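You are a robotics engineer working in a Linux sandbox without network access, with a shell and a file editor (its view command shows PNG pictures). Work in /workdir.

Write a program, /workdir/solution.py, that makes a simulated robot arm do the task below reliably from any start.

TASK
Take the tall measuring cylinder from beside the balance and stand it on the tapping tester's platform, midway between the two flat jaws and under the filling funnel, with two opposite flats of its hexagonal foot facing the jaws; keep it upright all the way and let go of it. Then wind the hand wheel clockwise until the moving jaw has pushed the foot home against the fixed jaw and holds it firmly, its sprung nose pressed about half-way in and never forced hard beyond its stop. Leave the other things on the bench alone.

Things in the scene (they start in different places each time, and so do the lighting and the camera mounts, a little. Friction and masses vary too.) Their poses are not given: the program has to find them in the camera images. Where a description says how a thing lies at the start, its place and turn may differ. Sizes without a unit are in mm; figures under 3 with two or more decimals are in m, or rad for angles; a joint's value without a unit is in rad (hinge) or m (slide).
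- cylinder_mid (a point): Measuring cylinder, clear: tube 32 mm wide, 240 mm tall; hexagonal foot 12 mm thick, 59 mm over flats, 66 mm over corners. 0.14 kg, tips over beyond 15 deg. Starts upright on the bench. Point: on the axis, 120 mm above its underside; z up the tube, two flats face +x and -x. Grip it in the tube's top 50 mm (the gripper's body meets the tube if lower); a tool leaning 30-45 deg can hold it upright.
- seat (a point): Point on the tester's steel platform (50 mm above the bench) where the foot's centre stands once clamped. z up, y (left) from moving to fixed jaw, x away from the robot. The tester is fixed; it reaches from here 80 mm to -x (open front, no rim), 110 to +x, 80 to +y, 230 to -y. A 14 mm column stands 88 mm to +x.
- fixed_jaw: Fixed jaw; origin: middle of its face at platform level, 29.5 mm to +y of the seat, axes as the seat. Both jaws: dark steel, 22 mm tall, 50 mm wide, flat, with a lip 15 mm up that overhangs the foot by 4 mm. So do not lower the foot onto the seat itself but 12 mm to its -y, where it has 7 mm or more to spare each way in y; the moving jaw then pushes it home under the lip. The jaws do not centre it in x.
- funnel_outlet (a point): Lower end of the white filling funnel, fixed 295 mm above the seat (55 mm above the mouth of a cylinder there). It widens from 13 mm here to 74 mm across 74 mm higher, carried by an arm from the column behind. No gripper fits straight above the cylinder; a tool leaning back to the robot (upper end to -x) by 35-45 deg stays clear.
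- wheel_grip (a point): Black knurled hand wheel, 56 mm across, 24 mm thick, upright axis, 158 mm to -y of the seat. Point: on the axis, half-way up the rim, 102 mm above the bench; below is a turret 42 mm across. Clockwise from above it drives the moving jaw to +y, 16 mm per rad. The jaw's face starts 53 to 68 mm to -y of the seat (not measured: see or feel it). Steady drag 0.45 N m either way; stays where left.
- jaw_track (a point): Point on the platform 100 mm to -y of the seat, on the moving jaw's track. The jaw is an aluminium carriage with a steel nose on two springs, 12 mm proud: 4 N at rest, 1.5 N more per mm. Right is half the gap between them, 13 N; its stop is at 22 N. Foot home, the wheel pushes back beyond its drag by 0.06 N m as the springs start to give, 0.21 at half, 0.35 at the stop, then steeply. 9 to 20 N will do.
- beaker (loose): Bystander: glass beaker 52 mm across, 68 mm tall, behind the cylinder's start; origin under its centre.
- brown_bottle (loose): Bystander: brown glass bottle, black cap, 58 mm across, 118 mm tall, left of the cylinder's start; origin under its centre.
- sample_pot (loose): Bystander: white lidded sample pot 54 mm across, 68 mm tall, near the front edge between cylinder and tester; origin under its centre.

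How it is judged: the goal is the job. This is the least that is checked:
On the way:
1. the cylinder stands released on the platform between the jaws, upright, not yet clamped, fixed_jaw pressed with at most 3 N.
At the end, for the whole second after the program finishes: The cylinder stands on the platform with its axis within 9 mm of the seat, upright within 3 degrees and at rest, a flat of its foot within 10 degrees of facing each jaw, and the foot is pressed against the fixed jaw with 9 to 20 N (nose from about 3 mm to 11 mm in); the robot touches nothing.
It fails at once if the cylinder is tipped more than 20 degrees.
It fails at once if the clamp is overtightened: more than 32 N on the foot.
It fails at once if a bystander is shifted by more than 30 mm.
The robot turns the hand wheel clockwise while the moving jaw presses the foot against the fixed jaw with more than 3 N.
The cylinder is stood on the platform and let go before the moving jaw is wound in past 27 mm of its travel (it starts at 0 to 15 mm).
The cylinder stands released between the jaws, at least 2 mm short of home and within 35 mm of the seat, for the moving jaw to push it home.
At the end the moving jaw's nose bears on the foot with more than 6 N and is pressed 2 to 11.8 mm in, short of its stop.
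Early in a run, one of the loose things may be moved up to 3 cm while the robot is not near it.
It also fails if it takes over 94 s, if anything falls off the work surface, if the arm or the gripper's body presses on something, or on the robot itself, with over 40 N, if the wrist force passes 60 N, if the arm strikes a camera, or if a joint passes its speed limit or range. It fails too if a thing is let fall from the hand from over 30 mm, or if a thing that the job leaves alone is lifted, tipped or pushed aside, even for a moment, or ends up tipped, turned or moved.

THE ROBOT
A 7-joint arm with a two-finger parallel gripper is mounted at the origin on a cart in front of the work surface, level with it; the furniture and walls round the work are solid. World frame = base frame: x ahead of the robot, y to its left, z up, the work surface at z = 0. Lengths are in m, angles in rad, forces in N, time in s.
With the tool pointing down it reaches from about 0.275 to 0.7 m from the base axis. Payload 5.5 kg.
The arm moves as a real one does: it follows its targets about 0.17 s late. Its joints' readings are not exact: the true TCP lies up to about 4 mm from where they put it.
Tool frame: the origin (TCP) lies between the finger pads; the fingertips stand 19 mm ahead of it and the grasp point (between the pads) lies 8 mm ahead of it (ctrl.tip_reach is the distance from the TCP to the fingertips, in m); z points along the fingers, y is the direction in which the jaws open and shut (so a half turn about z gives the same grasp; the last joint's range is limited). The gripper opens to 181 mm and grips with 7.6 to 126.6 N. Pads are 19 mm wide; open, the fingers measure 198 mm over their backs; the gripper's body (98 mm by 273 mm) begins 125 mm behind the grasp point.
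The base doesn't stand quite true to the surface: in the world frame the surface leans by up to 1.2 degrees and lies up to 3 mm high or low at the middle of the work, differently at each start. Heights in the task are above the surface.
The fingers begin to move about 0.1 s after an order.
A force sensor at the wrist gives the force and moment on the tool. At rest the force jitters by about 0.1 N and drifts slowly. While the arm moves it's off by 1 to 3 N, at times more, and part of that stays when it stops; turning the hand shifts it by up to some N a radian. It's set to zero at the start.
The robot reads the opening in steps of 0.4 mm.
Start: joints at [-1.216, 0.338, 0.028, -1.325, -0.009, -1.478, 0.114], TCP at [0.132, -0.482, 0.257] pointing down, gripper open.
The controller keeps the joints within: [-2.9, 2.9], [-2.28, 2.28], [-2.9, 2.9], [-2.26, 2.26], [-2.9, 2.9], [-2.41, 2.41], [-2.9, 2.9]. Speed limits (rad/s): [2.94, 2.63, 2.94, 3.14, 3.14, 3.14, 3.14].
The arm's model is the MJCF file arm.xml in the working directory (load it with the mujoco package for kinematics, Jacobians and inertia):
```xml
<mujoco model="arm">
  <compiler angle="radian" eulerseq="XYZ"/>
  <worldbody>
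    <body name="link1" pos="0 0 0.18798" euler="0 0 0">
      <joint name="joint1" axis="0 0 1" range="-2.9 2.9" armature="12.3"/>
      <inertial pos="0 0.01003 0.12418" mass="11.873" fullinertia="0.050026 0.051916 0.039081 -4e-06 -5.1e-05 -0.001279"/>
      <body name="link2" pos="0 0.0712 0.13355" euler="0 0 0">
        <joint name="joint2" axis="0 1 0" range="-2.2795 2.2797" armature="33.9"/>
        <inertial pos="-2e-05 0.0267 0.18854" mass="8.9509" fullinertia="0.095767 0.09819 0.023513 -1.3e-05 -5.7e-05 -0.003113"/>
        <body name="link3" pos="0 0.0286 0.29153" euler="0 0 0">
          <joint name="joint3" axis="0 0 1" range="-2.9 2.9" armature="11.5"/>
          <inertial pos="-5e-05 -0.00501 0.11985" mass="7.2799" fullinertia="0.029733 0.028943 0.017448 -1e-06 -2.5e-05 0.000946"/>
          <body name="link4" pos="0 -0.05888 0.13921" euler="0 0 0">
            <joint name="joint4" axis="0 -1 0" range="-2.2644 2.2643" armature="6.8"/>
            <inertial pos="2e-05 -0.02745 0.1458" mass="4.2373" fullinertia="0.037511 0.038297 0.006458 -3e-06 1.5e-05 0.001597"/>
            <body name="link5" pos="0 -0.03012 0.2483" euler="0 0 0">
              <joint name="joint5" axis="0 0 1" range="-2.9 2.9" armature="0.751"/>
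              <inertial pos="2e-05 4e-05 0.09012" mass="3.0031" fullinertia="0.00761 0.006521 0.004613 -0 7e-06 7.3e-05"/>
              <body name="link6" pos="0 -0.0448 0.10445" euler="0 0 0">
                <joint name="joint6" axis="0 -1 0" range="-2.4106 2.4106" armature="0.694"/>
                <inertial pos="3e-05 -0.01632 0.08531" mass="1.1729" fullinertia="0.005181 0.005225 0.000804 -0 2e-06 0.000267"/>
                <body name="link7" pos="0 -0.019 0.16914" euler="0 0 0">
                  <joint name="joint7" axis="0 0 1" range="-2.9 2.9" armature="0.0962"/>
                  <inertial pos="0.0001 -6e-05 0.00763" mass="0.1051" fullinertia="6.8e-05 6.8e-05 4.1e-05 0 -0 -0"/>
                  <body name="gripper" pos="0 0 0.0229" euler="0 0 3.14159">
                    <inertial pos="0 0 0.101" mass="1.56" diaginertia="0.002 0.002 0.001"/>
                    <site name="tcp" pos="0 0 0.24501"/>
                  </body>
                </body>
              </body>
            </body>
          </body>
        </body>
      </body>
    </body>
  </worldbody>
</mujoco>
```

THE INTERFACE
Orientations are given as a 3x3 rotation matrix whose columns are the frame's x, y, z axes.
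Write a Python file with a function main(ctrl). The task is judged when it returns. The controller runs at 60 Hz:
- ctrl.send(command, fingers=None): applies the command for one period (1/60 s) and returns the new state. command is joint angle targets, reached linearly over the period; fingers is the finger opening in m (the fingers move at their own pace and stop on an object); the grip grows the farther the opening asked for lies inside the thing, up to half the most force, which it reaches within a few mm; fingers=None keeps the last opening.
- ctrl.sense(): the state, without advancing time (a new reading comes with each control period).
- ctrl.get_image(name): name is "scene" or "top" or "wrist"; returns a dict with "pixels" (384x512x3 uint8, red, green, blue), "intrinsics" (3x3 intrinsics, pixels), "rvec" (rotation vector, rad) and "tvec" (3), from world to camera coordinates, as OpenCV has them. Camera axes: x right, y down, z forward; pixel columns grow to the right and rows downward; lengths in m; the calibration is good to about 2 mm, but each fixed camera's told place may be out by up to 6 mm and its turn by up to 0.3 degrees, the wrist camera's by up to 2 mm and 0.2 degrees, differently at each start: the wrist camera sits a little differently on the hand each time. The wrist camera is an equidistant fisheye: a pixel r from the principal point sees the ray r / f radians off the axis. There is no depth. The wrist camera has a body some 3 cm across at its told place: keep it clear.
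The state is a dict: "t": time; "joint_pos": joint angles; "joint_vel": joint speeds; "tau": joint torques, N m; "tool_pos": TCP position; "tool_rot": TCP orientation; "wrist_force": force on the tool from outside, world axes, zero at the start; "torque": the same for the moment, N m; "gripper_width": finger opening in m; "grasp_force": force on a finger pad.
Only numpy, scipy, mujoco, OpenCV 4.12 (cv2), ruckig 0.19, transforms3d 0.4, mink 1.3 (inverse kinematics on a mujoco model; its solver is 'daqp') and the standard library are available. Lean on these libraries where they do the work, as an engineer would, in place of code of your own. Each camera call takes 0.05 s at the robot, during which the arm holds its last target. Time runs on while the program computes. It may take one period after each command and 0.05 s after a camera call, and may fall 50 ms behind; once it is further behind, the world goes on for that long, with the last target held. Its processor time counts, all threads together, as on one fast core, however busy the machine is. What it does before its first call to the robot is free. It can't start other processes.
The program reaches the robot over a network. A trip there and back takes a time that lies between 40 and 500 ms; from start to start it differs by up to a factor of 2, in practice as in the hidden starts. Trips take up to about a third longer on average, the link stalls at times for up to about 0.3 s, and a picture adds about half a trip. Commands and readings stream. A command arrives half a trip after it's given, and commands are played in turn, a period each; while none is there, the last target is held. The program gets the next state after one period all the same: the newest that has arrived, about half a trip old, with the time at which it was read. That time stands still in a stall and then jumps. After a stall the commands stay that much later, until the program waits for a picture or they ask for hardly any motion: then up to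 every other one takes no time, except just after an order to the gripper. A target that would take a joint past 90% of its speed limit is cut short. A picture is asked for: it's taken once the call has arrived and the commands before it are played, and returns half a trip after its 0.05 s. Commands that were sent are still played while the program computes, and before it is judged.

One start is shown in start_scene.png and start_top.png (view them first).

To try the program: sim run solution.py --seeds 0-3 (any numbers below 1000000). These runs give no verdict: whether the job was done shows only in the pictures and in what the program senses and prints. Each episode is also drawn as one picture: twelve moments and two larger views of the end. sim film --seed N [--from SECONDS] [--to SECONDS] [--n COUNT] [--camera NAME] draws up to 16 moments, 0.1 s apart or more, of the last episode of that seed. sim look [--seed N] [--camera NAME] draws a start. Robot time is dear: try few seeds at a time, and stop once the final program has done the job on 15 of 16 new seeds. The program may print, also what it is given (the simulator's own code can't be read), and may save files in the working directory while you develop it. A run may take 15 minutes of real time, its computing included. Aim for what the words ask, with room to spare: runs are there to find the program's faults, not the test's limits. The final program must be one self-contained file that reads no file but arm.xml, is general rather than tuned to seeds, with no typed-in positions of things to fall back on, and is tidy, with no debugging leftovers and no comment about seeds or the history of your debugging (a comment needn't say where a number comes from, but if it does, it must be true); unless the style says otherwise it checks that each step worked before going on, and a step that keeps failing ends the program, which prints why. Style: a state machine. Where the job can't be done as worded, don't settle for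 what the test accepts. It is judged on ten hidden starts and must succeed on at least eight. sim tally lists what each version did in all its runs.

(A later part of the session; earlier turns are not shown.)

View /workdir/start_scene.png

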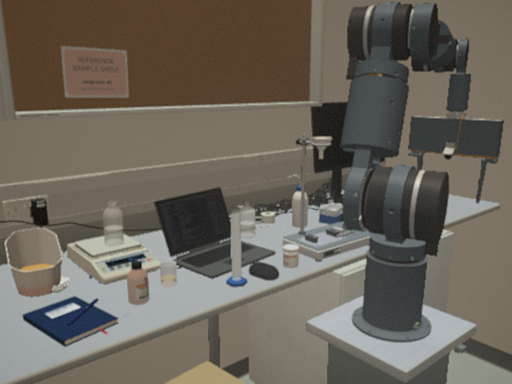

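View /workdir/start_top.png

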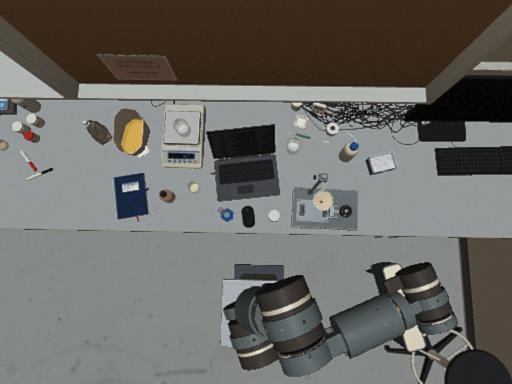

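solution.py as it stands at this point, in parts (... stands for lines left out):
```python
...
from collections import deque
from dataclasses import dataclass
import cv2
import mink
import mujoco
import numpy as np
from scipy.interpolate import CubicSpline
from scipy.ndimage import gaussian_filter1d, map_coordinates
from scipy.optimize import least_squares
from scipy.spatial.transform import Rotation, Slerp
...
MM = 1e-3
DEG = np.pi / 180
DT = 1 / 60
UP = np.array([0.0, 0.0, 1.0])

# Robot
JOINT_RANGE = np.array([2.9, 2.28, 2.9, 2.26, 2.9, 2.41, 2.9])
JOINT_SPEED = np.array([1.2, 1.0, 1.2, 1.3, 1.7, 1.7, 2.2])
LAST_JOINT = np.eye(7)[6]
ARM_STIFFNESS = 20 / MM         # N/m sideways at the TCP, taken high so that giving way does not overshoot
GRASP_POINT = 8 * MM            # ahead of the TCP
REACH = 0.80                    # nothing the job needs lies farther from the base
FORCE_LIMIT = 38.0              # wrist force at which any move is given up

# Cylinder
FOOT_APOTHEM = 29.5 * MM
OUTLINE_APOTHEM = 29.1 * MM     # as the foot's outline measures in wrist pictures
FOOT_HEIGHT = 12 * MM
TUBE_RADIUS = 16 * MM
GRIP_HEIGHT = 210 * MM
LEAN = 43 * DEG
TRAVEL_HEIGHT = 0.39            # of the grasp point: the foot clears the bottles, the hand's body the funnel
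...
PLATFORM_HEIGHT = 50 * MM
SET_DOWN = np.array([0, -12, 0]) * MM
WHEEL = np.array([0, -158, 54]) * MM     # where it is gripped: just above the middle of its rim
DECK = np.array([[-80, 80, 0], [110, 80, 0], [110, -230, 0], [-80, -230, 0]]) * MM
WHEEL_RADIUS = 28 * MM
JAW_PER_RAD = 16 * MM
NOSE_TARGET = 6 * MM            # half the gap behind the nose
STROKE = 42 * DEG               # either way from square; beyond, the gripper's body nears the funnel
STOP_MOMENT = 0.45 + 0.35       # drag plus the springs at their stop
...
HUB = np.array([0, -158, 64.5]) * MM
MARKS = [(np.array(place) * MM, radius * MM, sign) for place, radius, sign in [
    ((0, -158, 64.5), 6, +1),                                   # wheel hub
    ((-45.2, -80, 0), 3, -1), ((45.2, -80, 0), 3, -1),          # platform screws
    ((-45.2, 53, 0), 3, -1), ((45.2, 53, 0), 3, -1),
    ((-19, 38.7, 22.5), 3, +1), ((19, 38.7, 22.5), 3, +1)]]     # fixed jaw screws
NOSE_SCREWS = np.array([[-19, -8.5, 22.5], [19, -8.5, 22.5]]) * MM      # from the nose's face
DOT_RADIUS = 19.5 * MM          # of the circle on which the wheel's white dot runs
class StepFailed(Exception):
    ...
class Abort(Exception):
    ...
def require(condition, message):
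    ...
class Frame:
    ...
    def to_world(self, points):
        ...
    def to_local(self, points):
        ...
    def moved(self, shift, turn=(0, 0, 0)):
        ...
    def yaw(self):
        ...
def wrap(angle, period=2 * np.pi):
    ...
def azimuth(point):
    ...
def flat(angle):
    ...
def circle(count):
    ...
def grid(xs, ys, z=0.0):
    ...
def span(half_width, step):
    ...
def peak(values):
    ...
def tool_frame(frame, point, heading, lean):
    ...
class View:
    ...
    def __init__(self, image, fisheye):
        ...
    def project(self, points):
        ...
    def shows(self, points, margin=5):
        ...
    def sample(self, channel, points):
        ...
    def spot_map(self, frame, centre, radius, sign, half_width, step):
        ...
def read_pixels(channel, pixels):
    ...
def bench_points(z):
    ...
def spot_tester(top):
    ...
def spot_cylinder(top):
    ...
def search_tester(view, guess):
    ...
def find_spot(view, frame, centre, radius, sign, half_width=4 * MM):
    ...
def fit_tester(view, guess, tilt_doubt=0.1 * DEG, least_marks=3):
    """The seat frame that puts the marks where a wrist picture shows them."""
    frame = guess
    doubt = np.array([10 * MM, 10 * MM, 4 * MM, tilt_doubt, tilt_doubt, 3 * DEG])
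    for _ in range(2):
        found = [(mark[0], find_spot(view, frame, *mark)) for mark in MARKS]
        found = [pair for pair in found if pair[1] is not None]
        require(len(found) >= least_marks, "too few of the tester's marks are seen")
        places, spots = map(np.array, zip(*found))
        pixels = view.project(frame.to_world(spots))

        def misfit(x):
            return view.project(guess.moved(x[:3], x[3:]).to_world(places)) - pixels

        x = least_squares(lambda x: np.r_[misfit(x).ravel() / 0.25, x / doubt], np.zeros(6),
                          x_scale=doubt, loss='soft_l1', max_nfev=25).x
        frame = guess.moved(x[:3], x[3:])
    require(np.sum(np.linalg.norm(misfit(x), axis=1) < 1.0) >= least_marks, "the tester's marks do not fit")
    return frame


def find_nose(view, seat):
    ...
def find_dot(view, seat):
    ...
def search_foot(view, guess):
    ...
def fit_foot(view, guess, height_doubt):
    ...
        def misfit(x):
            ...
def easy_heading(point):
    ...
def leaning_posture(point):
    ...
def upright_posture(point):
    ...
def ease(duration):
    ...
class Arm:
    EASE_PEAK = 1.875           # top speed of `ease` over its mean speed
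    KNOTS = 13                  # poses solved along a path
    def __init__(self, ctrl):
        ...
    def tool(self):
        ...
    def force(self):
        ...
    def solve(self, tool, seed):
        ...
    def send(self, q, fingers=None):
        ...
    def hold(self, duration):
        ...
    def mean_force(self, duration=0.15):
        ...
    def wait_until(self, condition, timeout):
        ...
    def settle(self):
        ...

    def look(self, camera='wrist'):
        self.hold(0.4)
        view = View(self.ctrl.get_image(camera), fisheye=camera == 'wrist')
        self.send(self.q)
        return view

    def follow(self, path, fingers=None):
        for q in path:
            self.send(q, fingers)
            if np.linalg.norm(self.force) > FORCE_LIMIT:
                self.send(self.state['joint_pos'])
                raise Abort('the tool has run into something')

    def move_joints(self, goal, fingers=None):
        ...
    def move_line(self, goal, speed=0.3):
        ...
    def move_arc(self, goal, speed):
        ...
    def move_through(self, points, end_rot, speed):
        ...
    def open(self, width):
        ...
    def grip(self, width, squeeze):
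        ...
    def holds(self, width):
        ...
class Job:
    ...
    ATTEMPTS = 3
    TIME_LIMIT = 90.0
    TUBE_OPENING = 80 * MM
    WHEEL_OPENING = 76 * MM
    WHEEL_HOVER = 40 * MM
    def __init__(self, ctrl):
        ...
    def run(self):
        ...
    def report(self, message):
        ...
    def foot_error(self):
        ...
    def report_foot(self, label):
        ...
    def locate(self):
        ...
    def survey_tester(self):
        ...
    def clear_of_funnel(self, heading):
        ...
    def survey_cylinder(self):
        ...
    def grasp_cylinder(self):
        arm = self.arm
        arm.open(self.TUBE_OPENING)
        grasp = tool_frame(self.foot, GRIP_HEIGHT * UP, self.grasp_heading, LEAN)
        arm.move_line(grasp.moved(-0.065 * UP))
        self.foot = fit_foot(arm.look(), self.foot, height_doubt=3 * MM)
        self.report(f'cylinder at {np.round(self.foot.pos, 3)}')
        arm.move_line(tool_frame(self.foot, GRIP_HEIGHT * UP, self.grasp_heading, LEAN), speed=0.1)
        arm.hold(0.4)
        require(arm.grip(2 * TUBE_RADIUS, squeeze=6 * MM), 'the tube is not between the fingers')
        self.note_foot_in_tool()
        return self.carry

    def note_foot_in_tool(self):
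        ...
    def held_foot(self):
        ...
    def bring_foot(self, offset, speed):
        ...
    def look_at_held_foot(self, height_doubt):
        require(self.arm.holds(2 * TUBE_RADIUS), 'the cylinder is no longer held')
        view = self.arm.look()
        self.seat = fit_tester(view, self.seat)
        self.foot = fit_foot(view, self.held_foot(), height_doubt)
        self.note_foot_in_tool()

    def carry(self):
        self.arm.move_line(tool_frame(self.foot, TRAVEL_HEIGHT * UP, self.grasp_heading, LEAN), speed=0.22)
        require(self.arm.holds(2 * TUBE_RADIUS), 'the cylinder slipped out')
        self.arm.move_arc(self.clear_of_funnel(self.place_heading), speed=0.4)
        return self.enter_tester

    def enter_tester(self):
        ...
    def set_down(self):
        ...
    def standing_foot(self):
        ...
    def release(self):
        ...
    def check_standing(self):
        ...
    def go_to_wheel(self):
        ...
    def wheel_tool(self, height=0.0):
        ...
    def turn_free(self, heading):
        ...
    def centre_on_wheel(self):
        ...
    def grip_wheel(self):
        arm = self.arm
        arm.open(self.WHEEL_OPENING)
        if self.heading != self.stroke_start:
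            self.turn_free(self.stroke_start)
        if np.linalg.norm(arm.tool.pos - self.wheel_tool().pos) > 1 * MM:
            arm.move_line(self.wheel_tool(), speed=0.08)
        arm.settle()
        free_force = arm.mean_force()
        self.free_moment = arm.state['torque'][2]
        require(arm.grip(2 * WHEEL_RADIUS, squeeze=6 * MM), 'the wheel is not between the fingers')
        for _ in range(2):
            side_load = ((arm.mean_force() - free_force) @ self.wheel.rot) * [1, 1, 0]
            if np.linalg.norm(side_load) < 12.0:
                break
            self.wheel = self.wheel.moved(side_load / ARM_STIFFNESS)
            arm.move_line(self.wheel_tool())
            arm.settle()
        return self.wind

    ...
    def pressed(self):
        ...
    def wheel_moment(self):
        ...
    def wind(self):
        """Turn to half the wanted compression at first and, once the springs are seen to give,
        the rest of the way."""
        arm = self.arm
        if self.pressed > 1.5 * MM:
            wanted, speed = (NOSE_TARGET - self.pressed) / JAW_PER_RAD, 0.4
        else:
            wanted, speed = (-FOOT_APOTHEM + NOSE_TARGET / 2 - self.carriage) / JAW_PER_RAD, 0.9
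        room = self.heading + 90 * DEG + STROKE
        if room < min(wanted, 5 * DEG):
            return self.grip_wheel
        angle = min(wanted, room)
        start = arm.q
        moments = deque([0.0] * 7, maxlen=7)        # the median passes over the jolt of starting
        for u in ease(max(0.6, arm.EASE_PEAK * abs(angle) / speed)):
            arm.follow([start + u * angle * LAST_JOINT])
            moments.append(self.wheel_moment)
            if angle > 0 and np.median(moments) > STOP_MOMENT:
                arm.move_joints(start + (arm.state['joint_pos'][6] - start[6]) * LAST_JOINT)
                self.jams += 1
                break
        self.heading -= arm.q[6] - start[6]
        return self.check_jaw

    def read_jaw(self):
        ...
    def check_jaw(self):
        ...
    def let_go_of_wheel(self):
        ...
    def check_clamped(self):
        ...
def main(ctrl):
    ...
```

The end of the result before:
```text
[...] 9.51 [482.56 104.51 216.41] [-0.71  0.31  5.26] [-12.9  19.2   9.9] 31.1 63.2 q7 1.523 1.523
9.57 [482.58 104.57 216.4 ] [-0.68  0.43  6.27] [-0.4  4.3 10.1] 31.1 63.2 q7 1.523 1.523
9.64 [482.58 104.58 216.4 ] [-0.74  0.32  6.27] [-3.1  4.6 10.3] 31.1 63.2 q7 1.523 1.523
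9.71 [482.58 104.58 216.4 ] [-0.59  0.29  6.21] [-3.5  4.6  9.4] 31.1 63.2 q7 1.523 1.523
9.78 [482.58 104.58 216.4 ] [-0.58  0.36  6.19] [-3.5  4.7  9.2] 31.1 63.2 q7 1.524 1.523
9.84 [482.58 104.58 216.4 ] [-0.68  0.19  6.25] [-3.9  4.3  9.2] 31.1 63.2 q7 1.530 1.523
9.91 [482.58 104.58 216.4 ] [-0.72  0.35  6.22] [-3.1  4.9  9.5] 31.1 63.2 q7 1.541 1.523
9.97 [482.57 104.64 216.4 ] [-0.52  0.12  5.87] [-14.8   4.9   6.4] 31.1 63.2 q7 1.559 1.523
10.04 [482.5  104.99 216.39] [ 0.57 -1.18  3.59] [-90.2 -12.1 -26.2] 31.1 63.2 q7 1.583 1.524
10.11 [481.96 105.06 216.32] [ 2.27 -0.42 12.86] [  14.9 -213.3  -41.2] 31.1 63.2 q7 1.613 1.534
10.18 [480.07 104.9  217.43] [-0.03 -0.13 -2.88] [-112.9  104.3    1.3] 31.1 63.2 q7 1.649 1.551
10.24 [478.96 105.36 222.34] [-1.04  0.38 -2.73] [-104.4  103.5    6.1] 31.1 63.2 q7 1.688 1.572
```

```bash
cd /workdir; python - <<'E'
s=open('solution.py').read()
def rep(a,b):
    global s
    assert s.count(a)==1,a
    s=s.replace(a,b)
rep("""        self.note_foot_in_tool()
        return self.carry
""","""        self.note_foot_in_tool()
        return self.lift_off
""")
rep("    def carry(self):\n",'''    def lift_off(self):
        """Start slowly: the joints lag unequally, so a brisk start presses the foot on the bench."""
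        self.arm.move_line(tool_frame(self.foot, (GRIP_HEIGHT + 12 * MM) * UP, self.grasp_heading, LEAN),
                           speed=0.02)
        return self.carry

    def carry(self):
''')
rep("ARM_STIFFNESS = 20 / MM         # N/m sideways at the TCP, taken high so that giving way does not overshoot","ARM_STIFFNESS = 20 / MM         # N/m, roughly, sideways at the TCP")
rep("FORCE_LIMIT = 38.0              # wrist force at which any move is given up","FORCE_LIMIT = 35.0              # wrist force at which a move is given up\nWINDING_FORCE_LIMIT = 50.0      # the same with the wheel in the fingers")
rep("def follow(self, path, fingers=None):","def follow(self, path, fingers=None, force_limit=FORCE_LIMIT):")
rep("> FORCE_LIMIT:","> force_limit:")
rep("arm.follow([start + u * angle * LAST_JOINT])","arm.follow([start + u * angle * LAST_JOINT], force_limit=WINDING_FORCE_LIMIT)")
rep("            arm.move_line(self.wheel_tool())\n            arm.settle()","            arm.follow(np.linspace(arm.q, arm.solve(self.wheel_tool(), arm.q), round(0.4 / DT)),\n                       force_limit=WINDING_FORCE_LIMIT)\n            arm.settle()")
rep("        for _ in range(2):\n            side_load","        for _ in range(2):          # give way if the hand is off the wheel's axis\n            side_load")
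open('solution.py','w').write(s)
E
python -m pyflakes solution.py 2>/dev/null; awk 'length>115' solution.py; sed -n '1,66p;470,800p' solution.py; python dev/dry.py 30 | cut -c1-200
```

```text
"""Stand the measuring cylinder on the tapping tester and clamp it with the hand wheel.

The top camera finds the tester and the cylinder roughly; the wrist camera measures them.
The cylinder is held with the wrist camera on the underside of the leaning tool, so that one
picture shows the foot and the jaws together.  The nose's compression is the travel of the
carriage (read from the white dot on the wheel) less the travel of the nose (read from its
screws); the wrist moment guards against overtightening.
"""
from collections import deque
from dataclasses import dataclass

import cv2
import mink
import mujoco
import numpy as np
from scipy.interpolate import CubicSpline
from scipy.ndimage import gaussian_filter1d, map_coordinates
from scipy.optimize import least_squares
from scipy.spatial.transform import Rotation, Slerp

cv2.setNumThreads(1)

MM = 1e-3
DEG = np.pi / 180
DT = 1 / 60
UP = np.array([0.0, 0.0, 1.0])

# Robot
JOINT_RANGE = np.array([2.9, 2.28, 2.9, 2.26, 2.9, 2.41, 2.9])
JOINT_SPEED = np.array([1.2, 1.0, 1.2, 1.3, 1.7, 1.7, 2.2])
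LAST_JOINT = np.eye(7)[6]
ARM_STIFFNESS = 20 / MM         # N/m, roughly, sideways at the TCP
GRASP_POINT = 8 * MM            # ahead of the TCP
REACH = 0.80                    # nothing the job needs lies farther from the base
FORCE_LIMIT = 35.0              # wrist force at which a move is given up
WINDING_FORCE_LIMIT = 50.0      # the same with the wheel in the fingers

# Cylinder
FOOT_APOTHEM = 29.5 * MM
OUTLINE_APOTHEM = 29.1 * MM     # as the foot's outline measures in wrist pictures
FOOT_HEIGHT = 12 * MM
TUBE_RADIUS = 16 * MM
GRIP_HEIGHT = 210 * MM
LEAN = 43 * DEG
TRAVEL_HEIGHT = 0.39            # of the grasp point: the foot clears the bottles, the hand's body the funnel

# Tester, in the seat's frame
PLATFORM_HEIGHT = 50 * MM
SET_DOWN = np.array([0, -12, 0]) * MM
WHEEL = np.array([0, -158, 54]) * MM     # where it is gripped: just above the middle of its rim
DECK = np.array([[-80, 80, 0], [110, 80, 0], [110, -230, 0], [-80, -230, 0]]) * MM
WHEEL_RADIUS = 28 * MM
JAW_PER_RAD = 16 * MM
NOSE_TARGET = 6 * MM            # half the gap behind the nose
STROKE = 42 * DEG               # either way from square; beyond, the gripper's body nears the funnel
STOP_MOMENT = 0.45 + 0.35       # drag plus the springs at their stop

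# Marks on the tester, measured in wrist pictures: place, radius, +1 bright or -1 dark
HUB = np.array([0, -158, 64.5]) * MM
MARKS = [(np.array(place) * MM, radius * MM, sign) for place, radius, sign in [
    ((0, -158, 64.5), 6, +1),                                   # wheel hub
    ((-45.2, -80, 0), 3, -1), ((45.2, -80, 0), 3, -1),          # platform screws
    ((-45.2, 53, 0), 3, -1), ((45.2, 53, 0), 3, -1),
    ((-19, 38.7, 22.5), 3, +1), ((19, 38.7, 22.5), 3, +1)]]     # fixed jaw screws
NOSE_SCREWS = np.array([[-19, -8.5, 22.5], [19, -8.5, 22.5]]) * MM      # from the nose's face
DOT_RADIUS = 19.5 * MM          # of the circle on which the wheel's white dot runs
    def move_arc(self, goal, speed):
        """Move the TCP round the base to `goal`, keeping as near the base as the nearer end
        for most of the way."""
        ends = [(azimuth(p), np.hypot(*p[:2]), p[2]) for p in (self.tool.pos, goal.pos)]
        angle, distance, height = np.linspace(*ends, self.KNOTS).T
        extra = distance - distance.min()
        distance = distance.min() + extra ** 3 / (extra.max() ** 2 + 1e-9)
        self.move_through(distance[:, None] * flat(angle) + height[:, None] * UP, goal.rot, speed)

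    def move_through(self, points, end_rot, speed):
        knots = np.linspace(0, 1, len(points))
        rots = Slerp([0, 1], Rotation.from_matrix([self.tool.rot, end_rot]))(knots).as_matrix()
        joints = [self.q]
        for point, rot in zip(points[1:], rots[1:]):
            joints.append(self.solve(Frame(point, rot), joints[-1]))
        spline = CubicSpline(knots, joints)
        length = np.linalg.norm(np.diff(points, axis=0), axis=1).sum()
        least = max(length / speed, np.max(np.abs(spline(knots, 1)) / JOINT_SPEED))
        self.follow(spline(ease(max(0.8, self.EASE_PEAK * least))))

    def open(self, width):
        self.send(self.q, width)
        require(self.wait_until(lambda: self.state['gripper_width'] > width - 4 * MM, 3.0),
                'the fingers do not open')

    def grip(self, width, squeeze):
        """Close on something `width` wide; tells whether it is held."""
        self.send(self.q, width - squeeze)
        self.wait_until(lambda: self.state['grasp_force'] > 5
                        and self.state['gripper_width'] < width + 2 * MM, 3.0)
        self.hold(0.3)
        return self.holds(width)

    def holds(self, width):
        return self.state['grasp_force'] > 5 and abs(self.state['gripper_width'] - width) < 4 * MM


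# ---------------------------------------------------------------- the job

class Job:
    """State machine: each state is a method that returns the next state, or None at the end.
    A state that raises StepFailed is entered again, up to ATTEMPTS times."""

    ATTEMPTS = 3
    TIME_LIMIT = 90.0
    TUBE_OPENING = 80 * MM
    WHEEL_OPENING = 76 * MM
    WHEEL_HOVER = 40 * MM

    def __init__(self, ctrl):
        self.arm = Arm(ctrl)
        self.seat = None            # the tester's frame
        self.foot = None            # the frame of the cylinder's underside, when last seen
        self.foot_in_tool = None    # the same while it is held, in the TCP frame
        self.grasp_heading = None   # in the foot's frame
        self.place_heading = None   # in the seat's frame
        self.wheel = None           # frame on the wheel's axis, where the grasp point goes
        self.stroke_start = None    # tool headings on the wheel, in the seat's frame
        self.heading = None
        self.dot = None             # angle of the wheel's dot, when last seen
        self.carriage = None        # y at which the nose's face would be with its springs free
        self.nose = None            # y of the nose's face
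        self.jams = 0               # turns that the moment guard has cut short
        self.free_moment = None     # wrist moment about the vertical with the hand open

    def run(self):
        state, failures = self.locate, 0
        while state is not None:
            try:
                if self.arm.state['t'] > self.TIME_LIMIT:
                    raise Abort('out of time')
                state, failures = state(), 0
            except (StepFailed, Abort) as error:
                failures += 1
                self.report(f'{state.__name__} failed: {error}')
                if isinstance(error, Abort) or failures == self.ATTEMPTS:
                    self.report('giving up')
                    return

    def report(self, message):
        print(f"{self.arm.state['t']:5.1f} s  {message}")

    def foot_error(self):
        """Where the foot is from its set-down place, and its turn from facing the jaws."""
        return (self.seat.to_local(self.foot.pos) - SET_DOWN,
                wrap(self.foot.yaw - self.seat.yaw - 90 * DEG, 60 * DEG))

    def report_foot(self, label):
        offset, turn = self.foot_error()
        self.report(f'{label}: foot at {np.round((offset + SET_DOWN) / MM, 1)} mm from the seat, '
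                    f'turned {turn / DEG:.1f} deg')

    # ---- finding things

    def locate(self):
        top = self.arm.look('top')
        self.seat = spot_tester(top)
        self.foot = Frame(spot_cylinder(top), np.eye(3))
        return self.survey_tester

    def survey_tester(self):
        heading = easy_heading(self.seat.pos) - self.seat.yaw
        tool = tool_frame(self.seat, [0, -0.03, 0.215] - 0.09 * flat(heading), heading, LEAN)
        self.arm.move_joints(self.arm.solve(tool, leaning_posture(tool.pos)), self.TUBE_OPENING)
        view = self.arm.look()
        self.seat = fit_tester(view, search_tester(view, self.seat), tilt_doubt=0.8 * DEG, least_marks=5)
        self.report(f'seat at {np.round(self.seat.pos, 3)}, turned {self.seat.yaw / DEG:.1f} deg')
        on_bench = self.seat.to_local(self.foot.pos) * [1, 1, 0] - PLATFORM_HEIGHT * UP
        self.foot = self.seat.moved(on_bench)
        self.arm.move_line(self.clear_of_funnel(heading))
        return self.survey_cylinder

    def clear_of_funnel(self, heading):
        """The pose before the tester at which the way across the bench begins and ends."""
        point = (TRAVEL_HEIGHT - PLATFORM_HEIGHT) * UP - 0.125 * flat(azimuth(self.seat.pos) - self.seat.yaw)
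        return tool_frame(self.seat, point, heading, LEAN)

    def survey_cylinder(self):
        heading = easy_heading(self.foot.pos) - self.foot.yaw
        self.arm.move_arc(tool_frame(self.foot, TRAVEL_HEIGHT * UP - 0.02 * flat(heading), heading, 28 * DEG),
                          speed=0.4)
        self.foot = fit_foot(self.arm.look(), self.foot, height_doubt=3 * MM)

        # The foot's flats tie the heading at the grasp to the heading at the tester, up to a
        # sixth of a turn.  Both give way from what suits the arm best.
        grasp = easy_heading(self.foot.pos) - self.foot.yaw
        place = easy_heading(self.seat.pos) - self.seat.yaw
        mismatch = wrap(place - 90 * DEG - grasp, 60 * DEG)
        self.grasp_heading = grasp + mismatch / 2
        self.place_heading = place - mismatch / 2
        return self.grasp_cylinder

    # ---- moving the cylinder

    def grasp_cylinder(self):
        arm = self.arm
        arm.open(self.TUBE_OPENING)
        grasp = tool_frame(self.foot, GRIP_HEIGHT * UP, self.grasp_heading, LEAN)
        arm.move_line(grasp.moved(-0.065 * UP))
        self.foot = fit_foot(arm.look(), self.foot, height_doubt=3 * MM)
        self.report(f'cylinder at {np.round(self.foot.pos, 3)}')
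        arm.move_line(tool_frame(self.foot, GRIP_HEIGHT * UP, self.grasp_heading, LEAN), speed=0.1)
        arm.hold(0.4)
        require(arm.grip(2 * TUBE_RADIUS, squeeze=6 * MM), 'the tube is not between the fingers')
        self.note_foot_in_tool()
        return self.lift_off

    def note_foot_in_tool(self):
        tool = self.arm.tool
        self.foot_in_tool = Frame(tool.to_local(self.foot.pos), tool.rot.T @ self.foot.rot)

    def held_foot(self):
        tool = self.arm.tool
        return Frame(tool.to_world(self.foot_in_tool.pos), tool.rot @ self.foot_in_tool.rot)

    def bring_foot(self, offset, speed):
        """Move the held foot to an offset from its set-down place, flats facing the jaws."""
        self.foot = self.held_foot()
        heading = azimuth(self.arm.tool.rot[:, 2] @ self.foot.rot)
        turn = self.place_heading + wrap(90 * DEG + heading - self.place_heading, 60 * DEG)
        rot = tool_frame(self.seat, np.zeros(3), turn, LEAN).rot
        self.arm.move_line(Frame(self.seat.to_world(SET_DOWN + offset) - rot @ self.foot_in_tool.pos, rot),
                           speed)

    def look_at_held_foot(self, height_doubt):
        require(self.arm.holds(2 * TUBE_RADIUS), 'the cylinder is no longer held')
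        view = self.arm.look()
        self.seat = fit_tester(view, self.seat)
        self.foot = fit_foot(view, self.held_foot(), height_doubt)
        self.note_foot_in_tool()

    def lift_off(self):
        """Start slowly: the joints lag unequally, so a brisk start presses the foot on the bench."""
        self.arm.move_line(tool_frame(self.foot, (GRIP_HEIGHT + 12 * MM) * UP, self.grasp_heading, LEAN),
                           speed=0.02)
        return self.carry

    def carry(self):
        self.arm.move_line(tool_frame(self.foot, TRAVEL_HEIGHT * UP, self.grasp_heading, LEAN), speed=0.22)
        require(self.arm.holds(2 * TUBE_RADIUS), 'the cylinder slipped out')
        self.arm.move_arc(self.clear_of_funnel(self.place_heading), speed=0.4)
        return self.enter_tester

    def enter_tester(self):
        self.bring_foot(np.array([-0.085, 0, 0.06]), speed=0.25)
        self.bring_foot(np.array([-0.05, 0, 0.035]), speed=0.15)
        self.look_at_held_foot(height_doubt=2 * MM)
        self.report_foot('before the jaws')
        self.bring_foot(np.array([-0.048, 0, 0.009]), speed=0.1)
        return self.set_down

    def set_down(self):
        arm = self.arm
        self.bring_foot(7 * MM * UP, speed=0.08)
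        self.look_at_held_foot(height_doubt=1.5 * MM)
        self.report_foot('between the jaws')
        self.bring_foot(3 * MM * UP, speed=0.03)
        arm.settle()
        free = arm.mean_force()
        start = arm.q
        tool = arm.tool
        end = arm.solve(Frame(tool.pos - 10 * MM * self.seat.rot[:, 2], tool.rot), start)
        for q in [*np.linspace(start, end, round(4.0 / DT)), *[end] * round(1.0 / DT)]:
            arm.send(q)
            if arm.force[2] - free[2] > 2.0:
                break
        else:
            raise StepFailed('the foot does not meet the platform')
        arm.move_joints(np.array(arm.state['joint_pos']))

        view = arm.look()
        self.seat = fit_tester(view, self.seat)
        self.foot = fit_foot(view, self.standing_foot(), height_doubt=0.3 * MM)
        self.note_foot_in_tool()
        self.report_foot('set down')
        offset, turn = self.foot_error()
        require(np.abs(offset).max() < 3 * MM and abs(turn) < 4 * DEG, 'the foot is off its place')
        return self.release

    def standing_foot(self):
        return self.seat.moved(SET_DOWN, 90 * DEG * UP)

    def release(self):
        self.arm.open(self.TUBE_OPENING)
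        back = [0, 0, GRIP_HEIGHT + 0.02] - 0.08 * flat(self.place_heading)
        self.arm.move_line(tool_frame(self.seat, SET_DOWN + back, self.place_heading, LEAN), speed=0.2)
        return self.check_standing

    def check_standing(self):
        view = self.arm.look()
        self.seat = fit_tester(view, self.seat)
        self.foot = fit_foot(view, self.standing_foot(), height_doubt=0.3 * MM)
        self.report_foot('released')
        offset, turn = self.foot_error()
        require(abs(offset[0]) < 7 * MM and abs(offset[1]) < 9 * MM and abs(turn) < 10 * DEG,
                'the cylinder does not stand where the jaw can push it home')
        return self.go_to_wheel

    # ---- winding the wheel

    def go_to_wheel(self):
        """Turn the hand upright in the free space in front of the wheel."""
        arm = self.arm
        staging = WHEEL + [-0.13, -0.04, 0.13]
        arm.move_line(tool_frame(self.seat, staging + [0.02, 0.04, 0.06], self.place_heading, LEAN))
        tool = tool_frame(self.seat, staging, -90 * DEG, 0.0)
        arm.move_joints(arm.solve(tool, upright_posture(tool.pos)), self.WHEEL_OPENING)
        self.wheel = self.seat.moved(WHEEL)
        self.heading = -90 * DEG
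        return self.centre_on_wheel

    def wheel_tool(self, height=0.0):
        return tool_frame(self.wheel, height * UP, self.heading, 0.0)

    def turn_free(self, heading):
        """Turn the open hand about its axis."""
        self.arm.move_joints(self.arm.q - (heading - self.heading) * LAST_JOINT)
        self.heading = heading

    def centre_on_wheel(self):
        """See the hub at both ends of the stroke: the wrist camera's mounting error turns
        with the hand and the hub does not, which tells the two apart."""
        arm = self.arm
        arm.move_line(self.wheel_tool(self.WHEEL_HOVER))
        self.stroke_start = min(-90 * DEG + STROKE, self.heading + arm.q[6] + JOINT_RANGE[6] - 0.08)
        rows, hubs = [], []
        for heading in (-90 * DEG - STROKE, self.stroke_start):
            self.turn_free(heading)
            view = arm.look()
            self.seat = fit_tester(view, search_tester(view, self.seat))
            hub = find_spot(view, self.seat, *MARKS[0])
            require(hub is not None, "the wheel's hub is not seen")
            eye = self.wheel.to_local(view.camera.pos)
            ray = self.wheel.to_local(self.seat.to_world(hub)) - eye
            hubs.append((eye + ray * (HUB[2] - WHEEL[2] - eye[2]) / ray[2])[:2])
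            rows.append(np.c_[np.eye(2), Rotation.from_rotvec(heading * UP).as_matrix()[:2, :2]])
        centre, mounting = np.linalg.solve(np.vstack(rows), np.concatenate(hubs)).reshape(2, 2)
        require(np.linalg.norm(mounting) < 7 * MM, 'the two views of the hub disagree')
        height = self.wheel.to_local(self.seat.to_world(WHEEL))[2]
        self.wheel = self.wheel.moved([*centre, height])
        self.dot = find_dot(view, self.seat)
        self.nose = self.carriage = find_nose(view, self.seat)
        self.report(f'jaw at {self.nose / MM:.1f} mm')
        require(-72 * MM < self.nose < -49 * MM, 'the moving jaw is not where it should start')
        return self.grip_wheel

    def grip_wheel(self):
        arm = self.arm
        arm.open(self.WHEEL_OPENING)
        if self.heading != self.stroke_start:
            self.turn_free(self.stroke_start)
        if np.linalg.norm(arm.tool.pos - self.wheel_tool().pos) > 1 * MM:
            arm.move_line(self.wheel_tool(), speed=0.08)
        arm.settle()
        free_force = arm.mean_force()
        self.free_moment = arm.state['torque'][2]
        require(arm.grip(2 * WHEEL_RADIUS, squeeze=6 * MM), 'the wheel is not between the fingers')
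        for _ in range(2):          # give way if the hand is off the wheel's axis
            side_load = ((arm.mean_force() - free_force) @ self.wheel.rot) * [1, 1, 0]
            if np.linalg.norm(side_load) < 12.0:
                break
            self.wheel = self.wheel.moved(side_load / ARM_STIFFNESS)
            arm.follow(np.linspace(arm.q, arm.solve(self.wheel_tool(), arm.q), round(0.4 / DT)),
                       force_limit=WINDING_FORCE_LIMIT)
            arm.settle()
        return self.wind

    @property
    def pressed(self):
        """How far the nose is pressed in."""
        return self.carriage - self.nose

    @property
    def wheel_moment(self):
        """How hard the gripped wheel resists being turned clockwise."""
        return self.arm.state['torque'][2] - self.free_moment

    def wind(self):
        """Turn to half the wanted compression at first and, once the springs are seen to give,
        the rest of the way."""
        arm = self.arm
        if self.pressed > 1.5 * MM:
            wanted, speed = (NOSE_TARGET - self.pressed) / JAW_PER_RAD, 0.4
        else:
            wanted, speed = (-FOOT_APOTHEM + NOSE_TARGET / 2 - self.carriage) / JAW_PER_RAD, 0.9
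        room = self.heading + 90 * DEG + STROKE
        if room < min(wanted, 5 * DEG):
            return self.grip_wheel
        angle = min(wanted, room)
        start = arm.q
        moments = deque([0.0] * 7, maxlen=7)        # the median passes over the jolt of starting
{'time': (-65.333, 11), 'speed': (-2.2, 28), 'locate funnel': (0.165, 0), 'self': (0.066, 26), 'limit': (0.079, 4), 'elbowz': (0.546, 19), 'locate tcpz': (0.258, 29), 'survey_tester funnel': (0.043, 1
```

```bash
cd /workdir; md5sum solution.py; sim run solution.py --seeds 1000-1007 > dev/final1.txt; grep -E 'seed.*ran|peaks|fail|giving|released|clamped|done|Error|rror' dev/final1.txt | cut -c1-150 | sed 's/(forces.*limit)//'; grep -B3 clamped dev/final1.txt | grep -E 'moment|nose' | paste - - -; grep -v '^  ' dev/final1.txt | grep -v -e drawn -e ': ran'
```

```text
daa01e62ae3a92829d239f33efb50f97  solution.py
seed 1000: ran (53.55 s, 0.13 s of it while the program computed)
  peaks : {'wrist_N': 14.28, 'joint_speed': 0.69}
     26.6 s  released: foot at [  0.5 -11.4   0.1] mm from the seat, turned 0.1 deg
     52.2 s  clamped: foot at [0.5 0.3 0.1] mm from the seat, turned 0.3 deg
     52.2 s  done
seed 1001: ran (49.85 s, 0.33 s of it while the program computed)
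  peaks : {'wrist_N': 11.76, 'joint_speed': 0.69}
     25.4 s  released: foot at [  1.6 -12.1   0. ] mm from the seat, turned -0.2 deg
     48.5 s  clamped: foot at [2.  0.  0.1] mm from the seat, turned 1.1 deg
     48.5 s  done
seed 1002: ran (48.75 s, 0.28 s of it while the program computed)
  peaks : {'wrist_N': 12.12, 'joint_speed': 0.69}
     24.6 s  released: foot at [  0.5 -12.2   0. ] mm from the seat, turned 0.1 deg
     47.4 s  clamped: foot at [1.2 0.  0.2] mm from the seat, turned 0.3 deg
     47.4 s  done
seed 1003: ran (47.78 s, 0.38 s of it while the program computed)
  peaks : {'wrist_N': 12.99, 'joint_speed': 0.69}
     25.3 s  released: foot at [  1.6 -11.6   0.1] mm from the seat, turned 0.2 deg
     46.4 s  clamped: foot at [2.3 0.  0.2] mm from the seat, turned -0.6 deg
     46.4 s  done
seed 1004: ran (50.29 s, 0.24 s of it while the program computed)
  peaks : {'wrist_N': 22.35, 'joint_speed': 0.69}
     27.3 s  released: foot at [ -0.  -12.1  -0. ] mm from the seat, turned -0.3 deg
     48.9 s  clamped: foot at [ 0.1 -0.3  0.1] mm from the seat, turned 0.4 deg
     48.9 s  done
seed 1005: ran (55.75 s, 0.26 s of it while the program computed)
  peaks : {'wrist_N': 23.7, 'joint_speed': 0.69}
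     27.2 s  released: foot at [  0.2 -11.7  -0. ] mm from the seat, turned -0.0 deg
     54.4 s  clamped: foot at [1.  0.2 0.3] mm from the seat, turned 0.2 deg
     54.4 s  done
seed 1006: ran (49.28 s, 0.18 s of it while the program computed)
  peaks : {'wrist_N': 11.67, 'joint_speed': 0.69}
     25.5 s  released: foot at [  0.5 -11.5  -0. ] mm from the seat, turned 0.1 deg
     47.9 s  clamped: foot at [1.7 0.1 0.1] mm from the seat, turned -0.2 deg
     47.9 s  done
seed 1007: ran (49.53 s, 0.18 s of it while the program computed)
  peaks : {'wrist_N': 10.25, 'joint_speed': 0.69}
     26.3 s  released: foot at [  1.4 -13.2   0.1] mm from the seat, turned -0.1 deg
     48.2 s  clamped: foot at [ 2.4 -0.2  0.1] mm from the seat, turned -0.9 deg
     48.2 s  done
     50.4 s  jaw at -29.0 mm, nose 6.0 mm in	     50.4 s  wheel moment 0.58 N m	     52.2 s  jaw at -29.0 mm, nose 5.7 mm in
     46.7 s  jaw at -29.2 mm, nose 6.1 mm in	     46.7 s  wheel moment 0.64 N m	     48.5 s  jaw at -29.2 mm, nose 6.1 mm in
     45.6 s  jaw at -28.8 mm, nose 5.9 mm in	     45.6 s  wheel moment 0.65 N m	     47.4 s  jaw at -28.8 mm, nose 5.8 mm in
     44.5 s  jaw at -29.2 mm, nose 6.0 mm in	     44.5 s  wheel moment 0.64 N m	     46.4 s  jaw at -29.2 mm, nose 6.0 mm in
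     47.1 s  jaw at -29.8 mm, nose 5.7 mm in	     47.1 s  wheel moment 0.66 N m	     48.9 s  jaw at -29.5 mm, nose 5.6 mm in
     52.5 s  jaw at -29.2 mm, nose 6.0 mm in	     52.5 s  wheel moment 0.65 N m	     54.4 s  jaw at -29.2 mm, nose 6.0 mm in
     46.1 s  jaw at -29.2 mm, nose 6.0 mm in	     46.1 s  wheel moment 0.67 N m	     47.9 s  jaw at -29.0 mm, nose 5.9 mm in
     46.4 s  jaw at -29.2 mm, nose 6.0 mm in	     46.4 s  wheel moment 0.64 N m	     48.2 s  jaw at -29.2 mm, nose 6.0 mm in
8 run
```

```bash
cd /workdir; sim run solution.py --seeds 1008-1015 > dev/final2.txt; grep -E 'seed.*ran|peaks|fail|giving|released|clamped|done|rror' dev/final2.txt | cut -c1-150 | sed 's/(forces.*limit)//'; grep -B3 clamped dev/final2.txt | grep -E 'moment|nose' | paste - - -; grep -v '^  ' dev/final2.txt | grep -v -e drawn -e ': ran'; sim film --seed 1005 --camera top --n 2 --from 0 --to 55; python -c "
import cv2,glob,os
f=max(glob.glob('pics/*'),key=os.path.getmtime);print(f,cv2.imread(f).shape)"
```

```text
seed 1008: ran (46.68 s, 0.19 s of it while the program computed)
  peaks : {'wrist_N': 11.78, 'joint_speed': 0.69}
     23.6 s  released: foot at [  0.8 -11.8   0. ] mm from the seat, turned 0.0 deg
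     45.3 s  clamped: foot at [1.5 0.2 0.2] mm from the seat, turned 0.2 deg
     45.3 s  done
seed 1009: ran (50.63 s, 0.17 s of it while the program computed)
  peaks : {'wrist_N': 11.08, 'joint_speed': 0.69}
     25.9 s  released: foot at [  0.3 -11.7   0. ] mm from the seat, turned 0.0 deg
     49.2 s  clamped: foot at [1.3 0.2 0.2] mm from the seat, turned 0.5 deg
     49.2 s  done
seed 1010: ran (46.38 s, 0.23 s of it while the program computed)
  peaks : {'wrist_N': 11.12, 'joint_speed': 0.69}
     23.7 s  released: foot at [  0.6 -12.2   0.1] mm from the seat, turned -0.1 deg
     45.0 s  clamped: foot at [ 1.2 -0.3  0.1] mm from the seat, turned -0.7 deg
     45.0 s  done
seed 1011: ran (50.41 s, 0.18 s of it while the program computed)
  peaks : {'wrist_N': 20.98, 'joint_speed': 0.69}
     25.5 s  released: foot at [  0.8 -11.9   0. ] mm from the seat, turned -0.2 deg
     49.0 s  clamped: foot at [1.5 0.4 0.1] mm from the seat, turned 1.2 deg
     49.0 s  done
seed 1012: ran (49.85 s, 0.17 s of it while the program computed)
  peaks : {'wrist_N': 9.35, 'joint_speed': 0.69}
     26.7 s  released: foot at [  1.2 -11.5   0. ] mm from the seat, turned -0.0 deg
     48.5 s  clamped: foot at [1.9 0.  0.2] mm from the seat, turned -0.1 deg
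     48.5 s  done
seed 1013: ran (48.67 s, 0.19 s of it while the program computed)
  peaks : {'wrist_N': 10.92, 'joint_speed': 0.69}
     25.3 s  released: foot at [  1.6 -11.8   0. ] mm from the seat, turned -0.4 deg
     47.3 s  clamped: foot at [2.5 0.1 0.1] mm from the seat, turned -0.5 deg
     47.3 s  done
seed 1014: ran (49.58 s, 0.33 s of it while the program computed)
  peaks : {'wrist_N': 7.71, 'joint_speed': 0.69}
     25.9 s  released: foot at [ -0.2 -11.5  -0.1] mm from the seat, turned 0.5 deg
     48.2 s  clamped: foot at [0.5 0.1 0.2] mm from the seat, turned 0.3 deg
     48.2 s  done
seed 1015: ran (49.46 s, 0.28 s of it while the program computed)
  peaks : {'wrist_N': 19.06, 'joint_speed': 0.69}
     26.3 s  released: foot at [  0.1 -11.8  -0.1] mm from the seat, turned -0.2 deg
     48.1 s  clamped: foot at [ 0.5 -0.2  0.1] mm from the seat, turned -0.2 deg
     48.1 s  done
     43.5 s  jaw at -29.5 mm, nose 5.9 mm in	     43.5 s  wheel moment 0.62 N m	     45.3 s  jaw at -29.2 mm, nose 5.7 mm in
     47.4 s  jaw at -28.8 mm, nose 6.1 mm in	     47.4 s  wheel moment 0.64 N m	     49.2 s  jaw at -28.8 mm, nose 6.1 mm in
     43.2 s  jaw at -29.5 mm, nose 6.1 mm in	     43.2 s  wheel moment 0.65 N m	     45.0 s  jaw at -29.5 mm, nose 5.9 mm in
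     47.1 s  jaw at -28.8 mm, nose 5.7 mm in	     47.1 s  wheel moment 0.66 N m	     49.0 s  jaw at -28.8 mm, nose 5.8 mm in
     46.7 s  jaw at -29.0 mm, nose 5.9 mm in	     46.7 s  wheel moment 0.63 N m	     48.5 s  jaw at -29.0 mm, nose 5.9 mm in
     45.5 s  jaw at -29.5 mm, nose 6.3 mm in	     45.5 s  wheel moment 0.63 N m	     47.3 s  jaw at -29.2 mm, nose 6.0 mm in
     46.5 s  jaw at -29.2 mm, nose 6.1 mm in	     46.5 s  wheel moment 0.59 N m	     48.2 s  jaw at -29.0 mm, nose 5.7 mm in
     46.3 s  jaw at -29.2 mm, nose 6.0 mm in	     46.3 s  wheel moment 0.64 N m	     48.1 s  jaw at -29.2 mm, nose 6.1 mm in
8 run
picture: /workdir/pics/part_0_1005.png
pics/part_0_1005.png (450, 1200, 3)
```

```bash
cd /workdir; python - <<'E'
import subprocess,cv2,re,numpy as np
txt=open('dev/final1.txt').read()+open('dev/final2.txt').read(); T=[]
for s,t in re.findall(r'seed (\d+): ran \(([\d.]+)',txt):
    f=subprocess.run(f'sim film --seed {s} --camera top --n 2 --from 0 --to {t}',shell=True,capture_output=True,text=True).stdout.split()[-1]
    a=cv2.imread(f); A,B=a[:,:600],a[:,600:]; d=cv2.absdiff(A,B).max(2)>25
    o=(B*.8).astype(np.uint8); o[d]=(0,0,255); o=o[120:285,150:480].copy(); cv2.putText(o,s,(3,160),0,.5,(0,255,255),1); T.append(o)
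cv2.imwrite('z.png',cv2.resize(cv2.vconcat([cv2.hconcat(T[i:i+4]) for i in range(0,16,4)]),None,fx=1.45,fy=1.45))
E
sim tally | tail -15; md5sum solution.py; ls pics | grep _1005
```

View /workdir/z.png

```text
version 1, probe.py: 1 runs, on seeds 0; peak wrist force 0 N, highest fall 0 mm, largest shift of a thing to be left alone 0 mm
version 2, dev/c1.py: 1 runs, on seeds 0; peak wrist force 3 N, highest fall 0 mm, largest shift of a thing to be left alone 0 mm
version 3, dev/rec.py: 1 runs, on seeds 0; peak wrist force 3 N, highest fall 0 mm, largest shift of a thing to be left alone 0 mm
version 4, dev/rec.py: 1 runs, on seeds 0; peak wrist force 8 N, highest fall 0 mm, largest shift of a thing to be left alone 0 mm
version 5, dev/rec.py: 1 runs, on seeds 0; peak wrist force 14 N, highest fall 0 mm, largest shift of a thing to be left alone 0 mm
version 6, dev/rec.py: 4 runs, on seeds 1-4; peak wrist force 12 N, highest fall 0 mm, largest shift of a thing to be left alone 0 mm
version 7, dev/rec.py: 5 runs, on seeds 20,25,35,38,53; peak wrist force 21 N, highest fall 0 mm, largest shift of a thing to be left alone 0 mm
version 8, solution.py as it stands: 16 runs, on seeds 1000-1015; peak wrist force 24 N, highest fall 0 mm, largest shift of a thing to be left alone 0 mm
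daa01e62ae3a92829d239f33efb50f97  solution.py
film_22_1005.png
part_0_1005.png
part_6_1005.png
```

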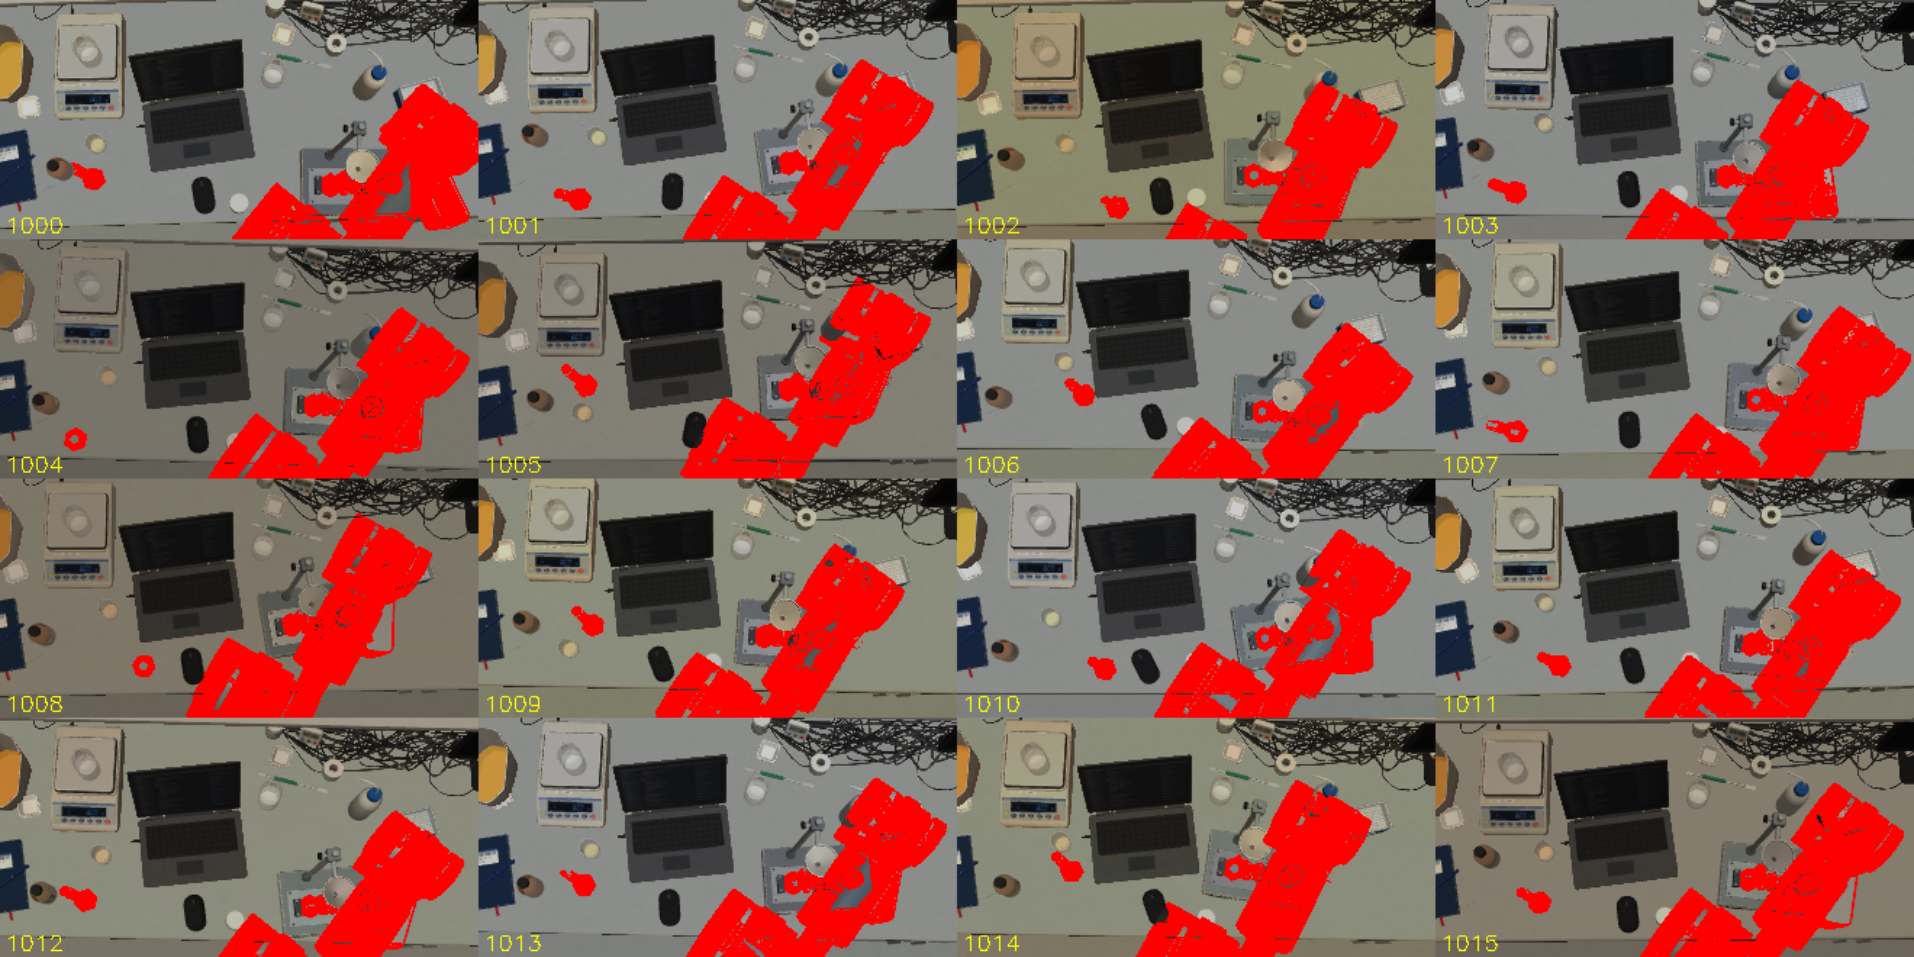

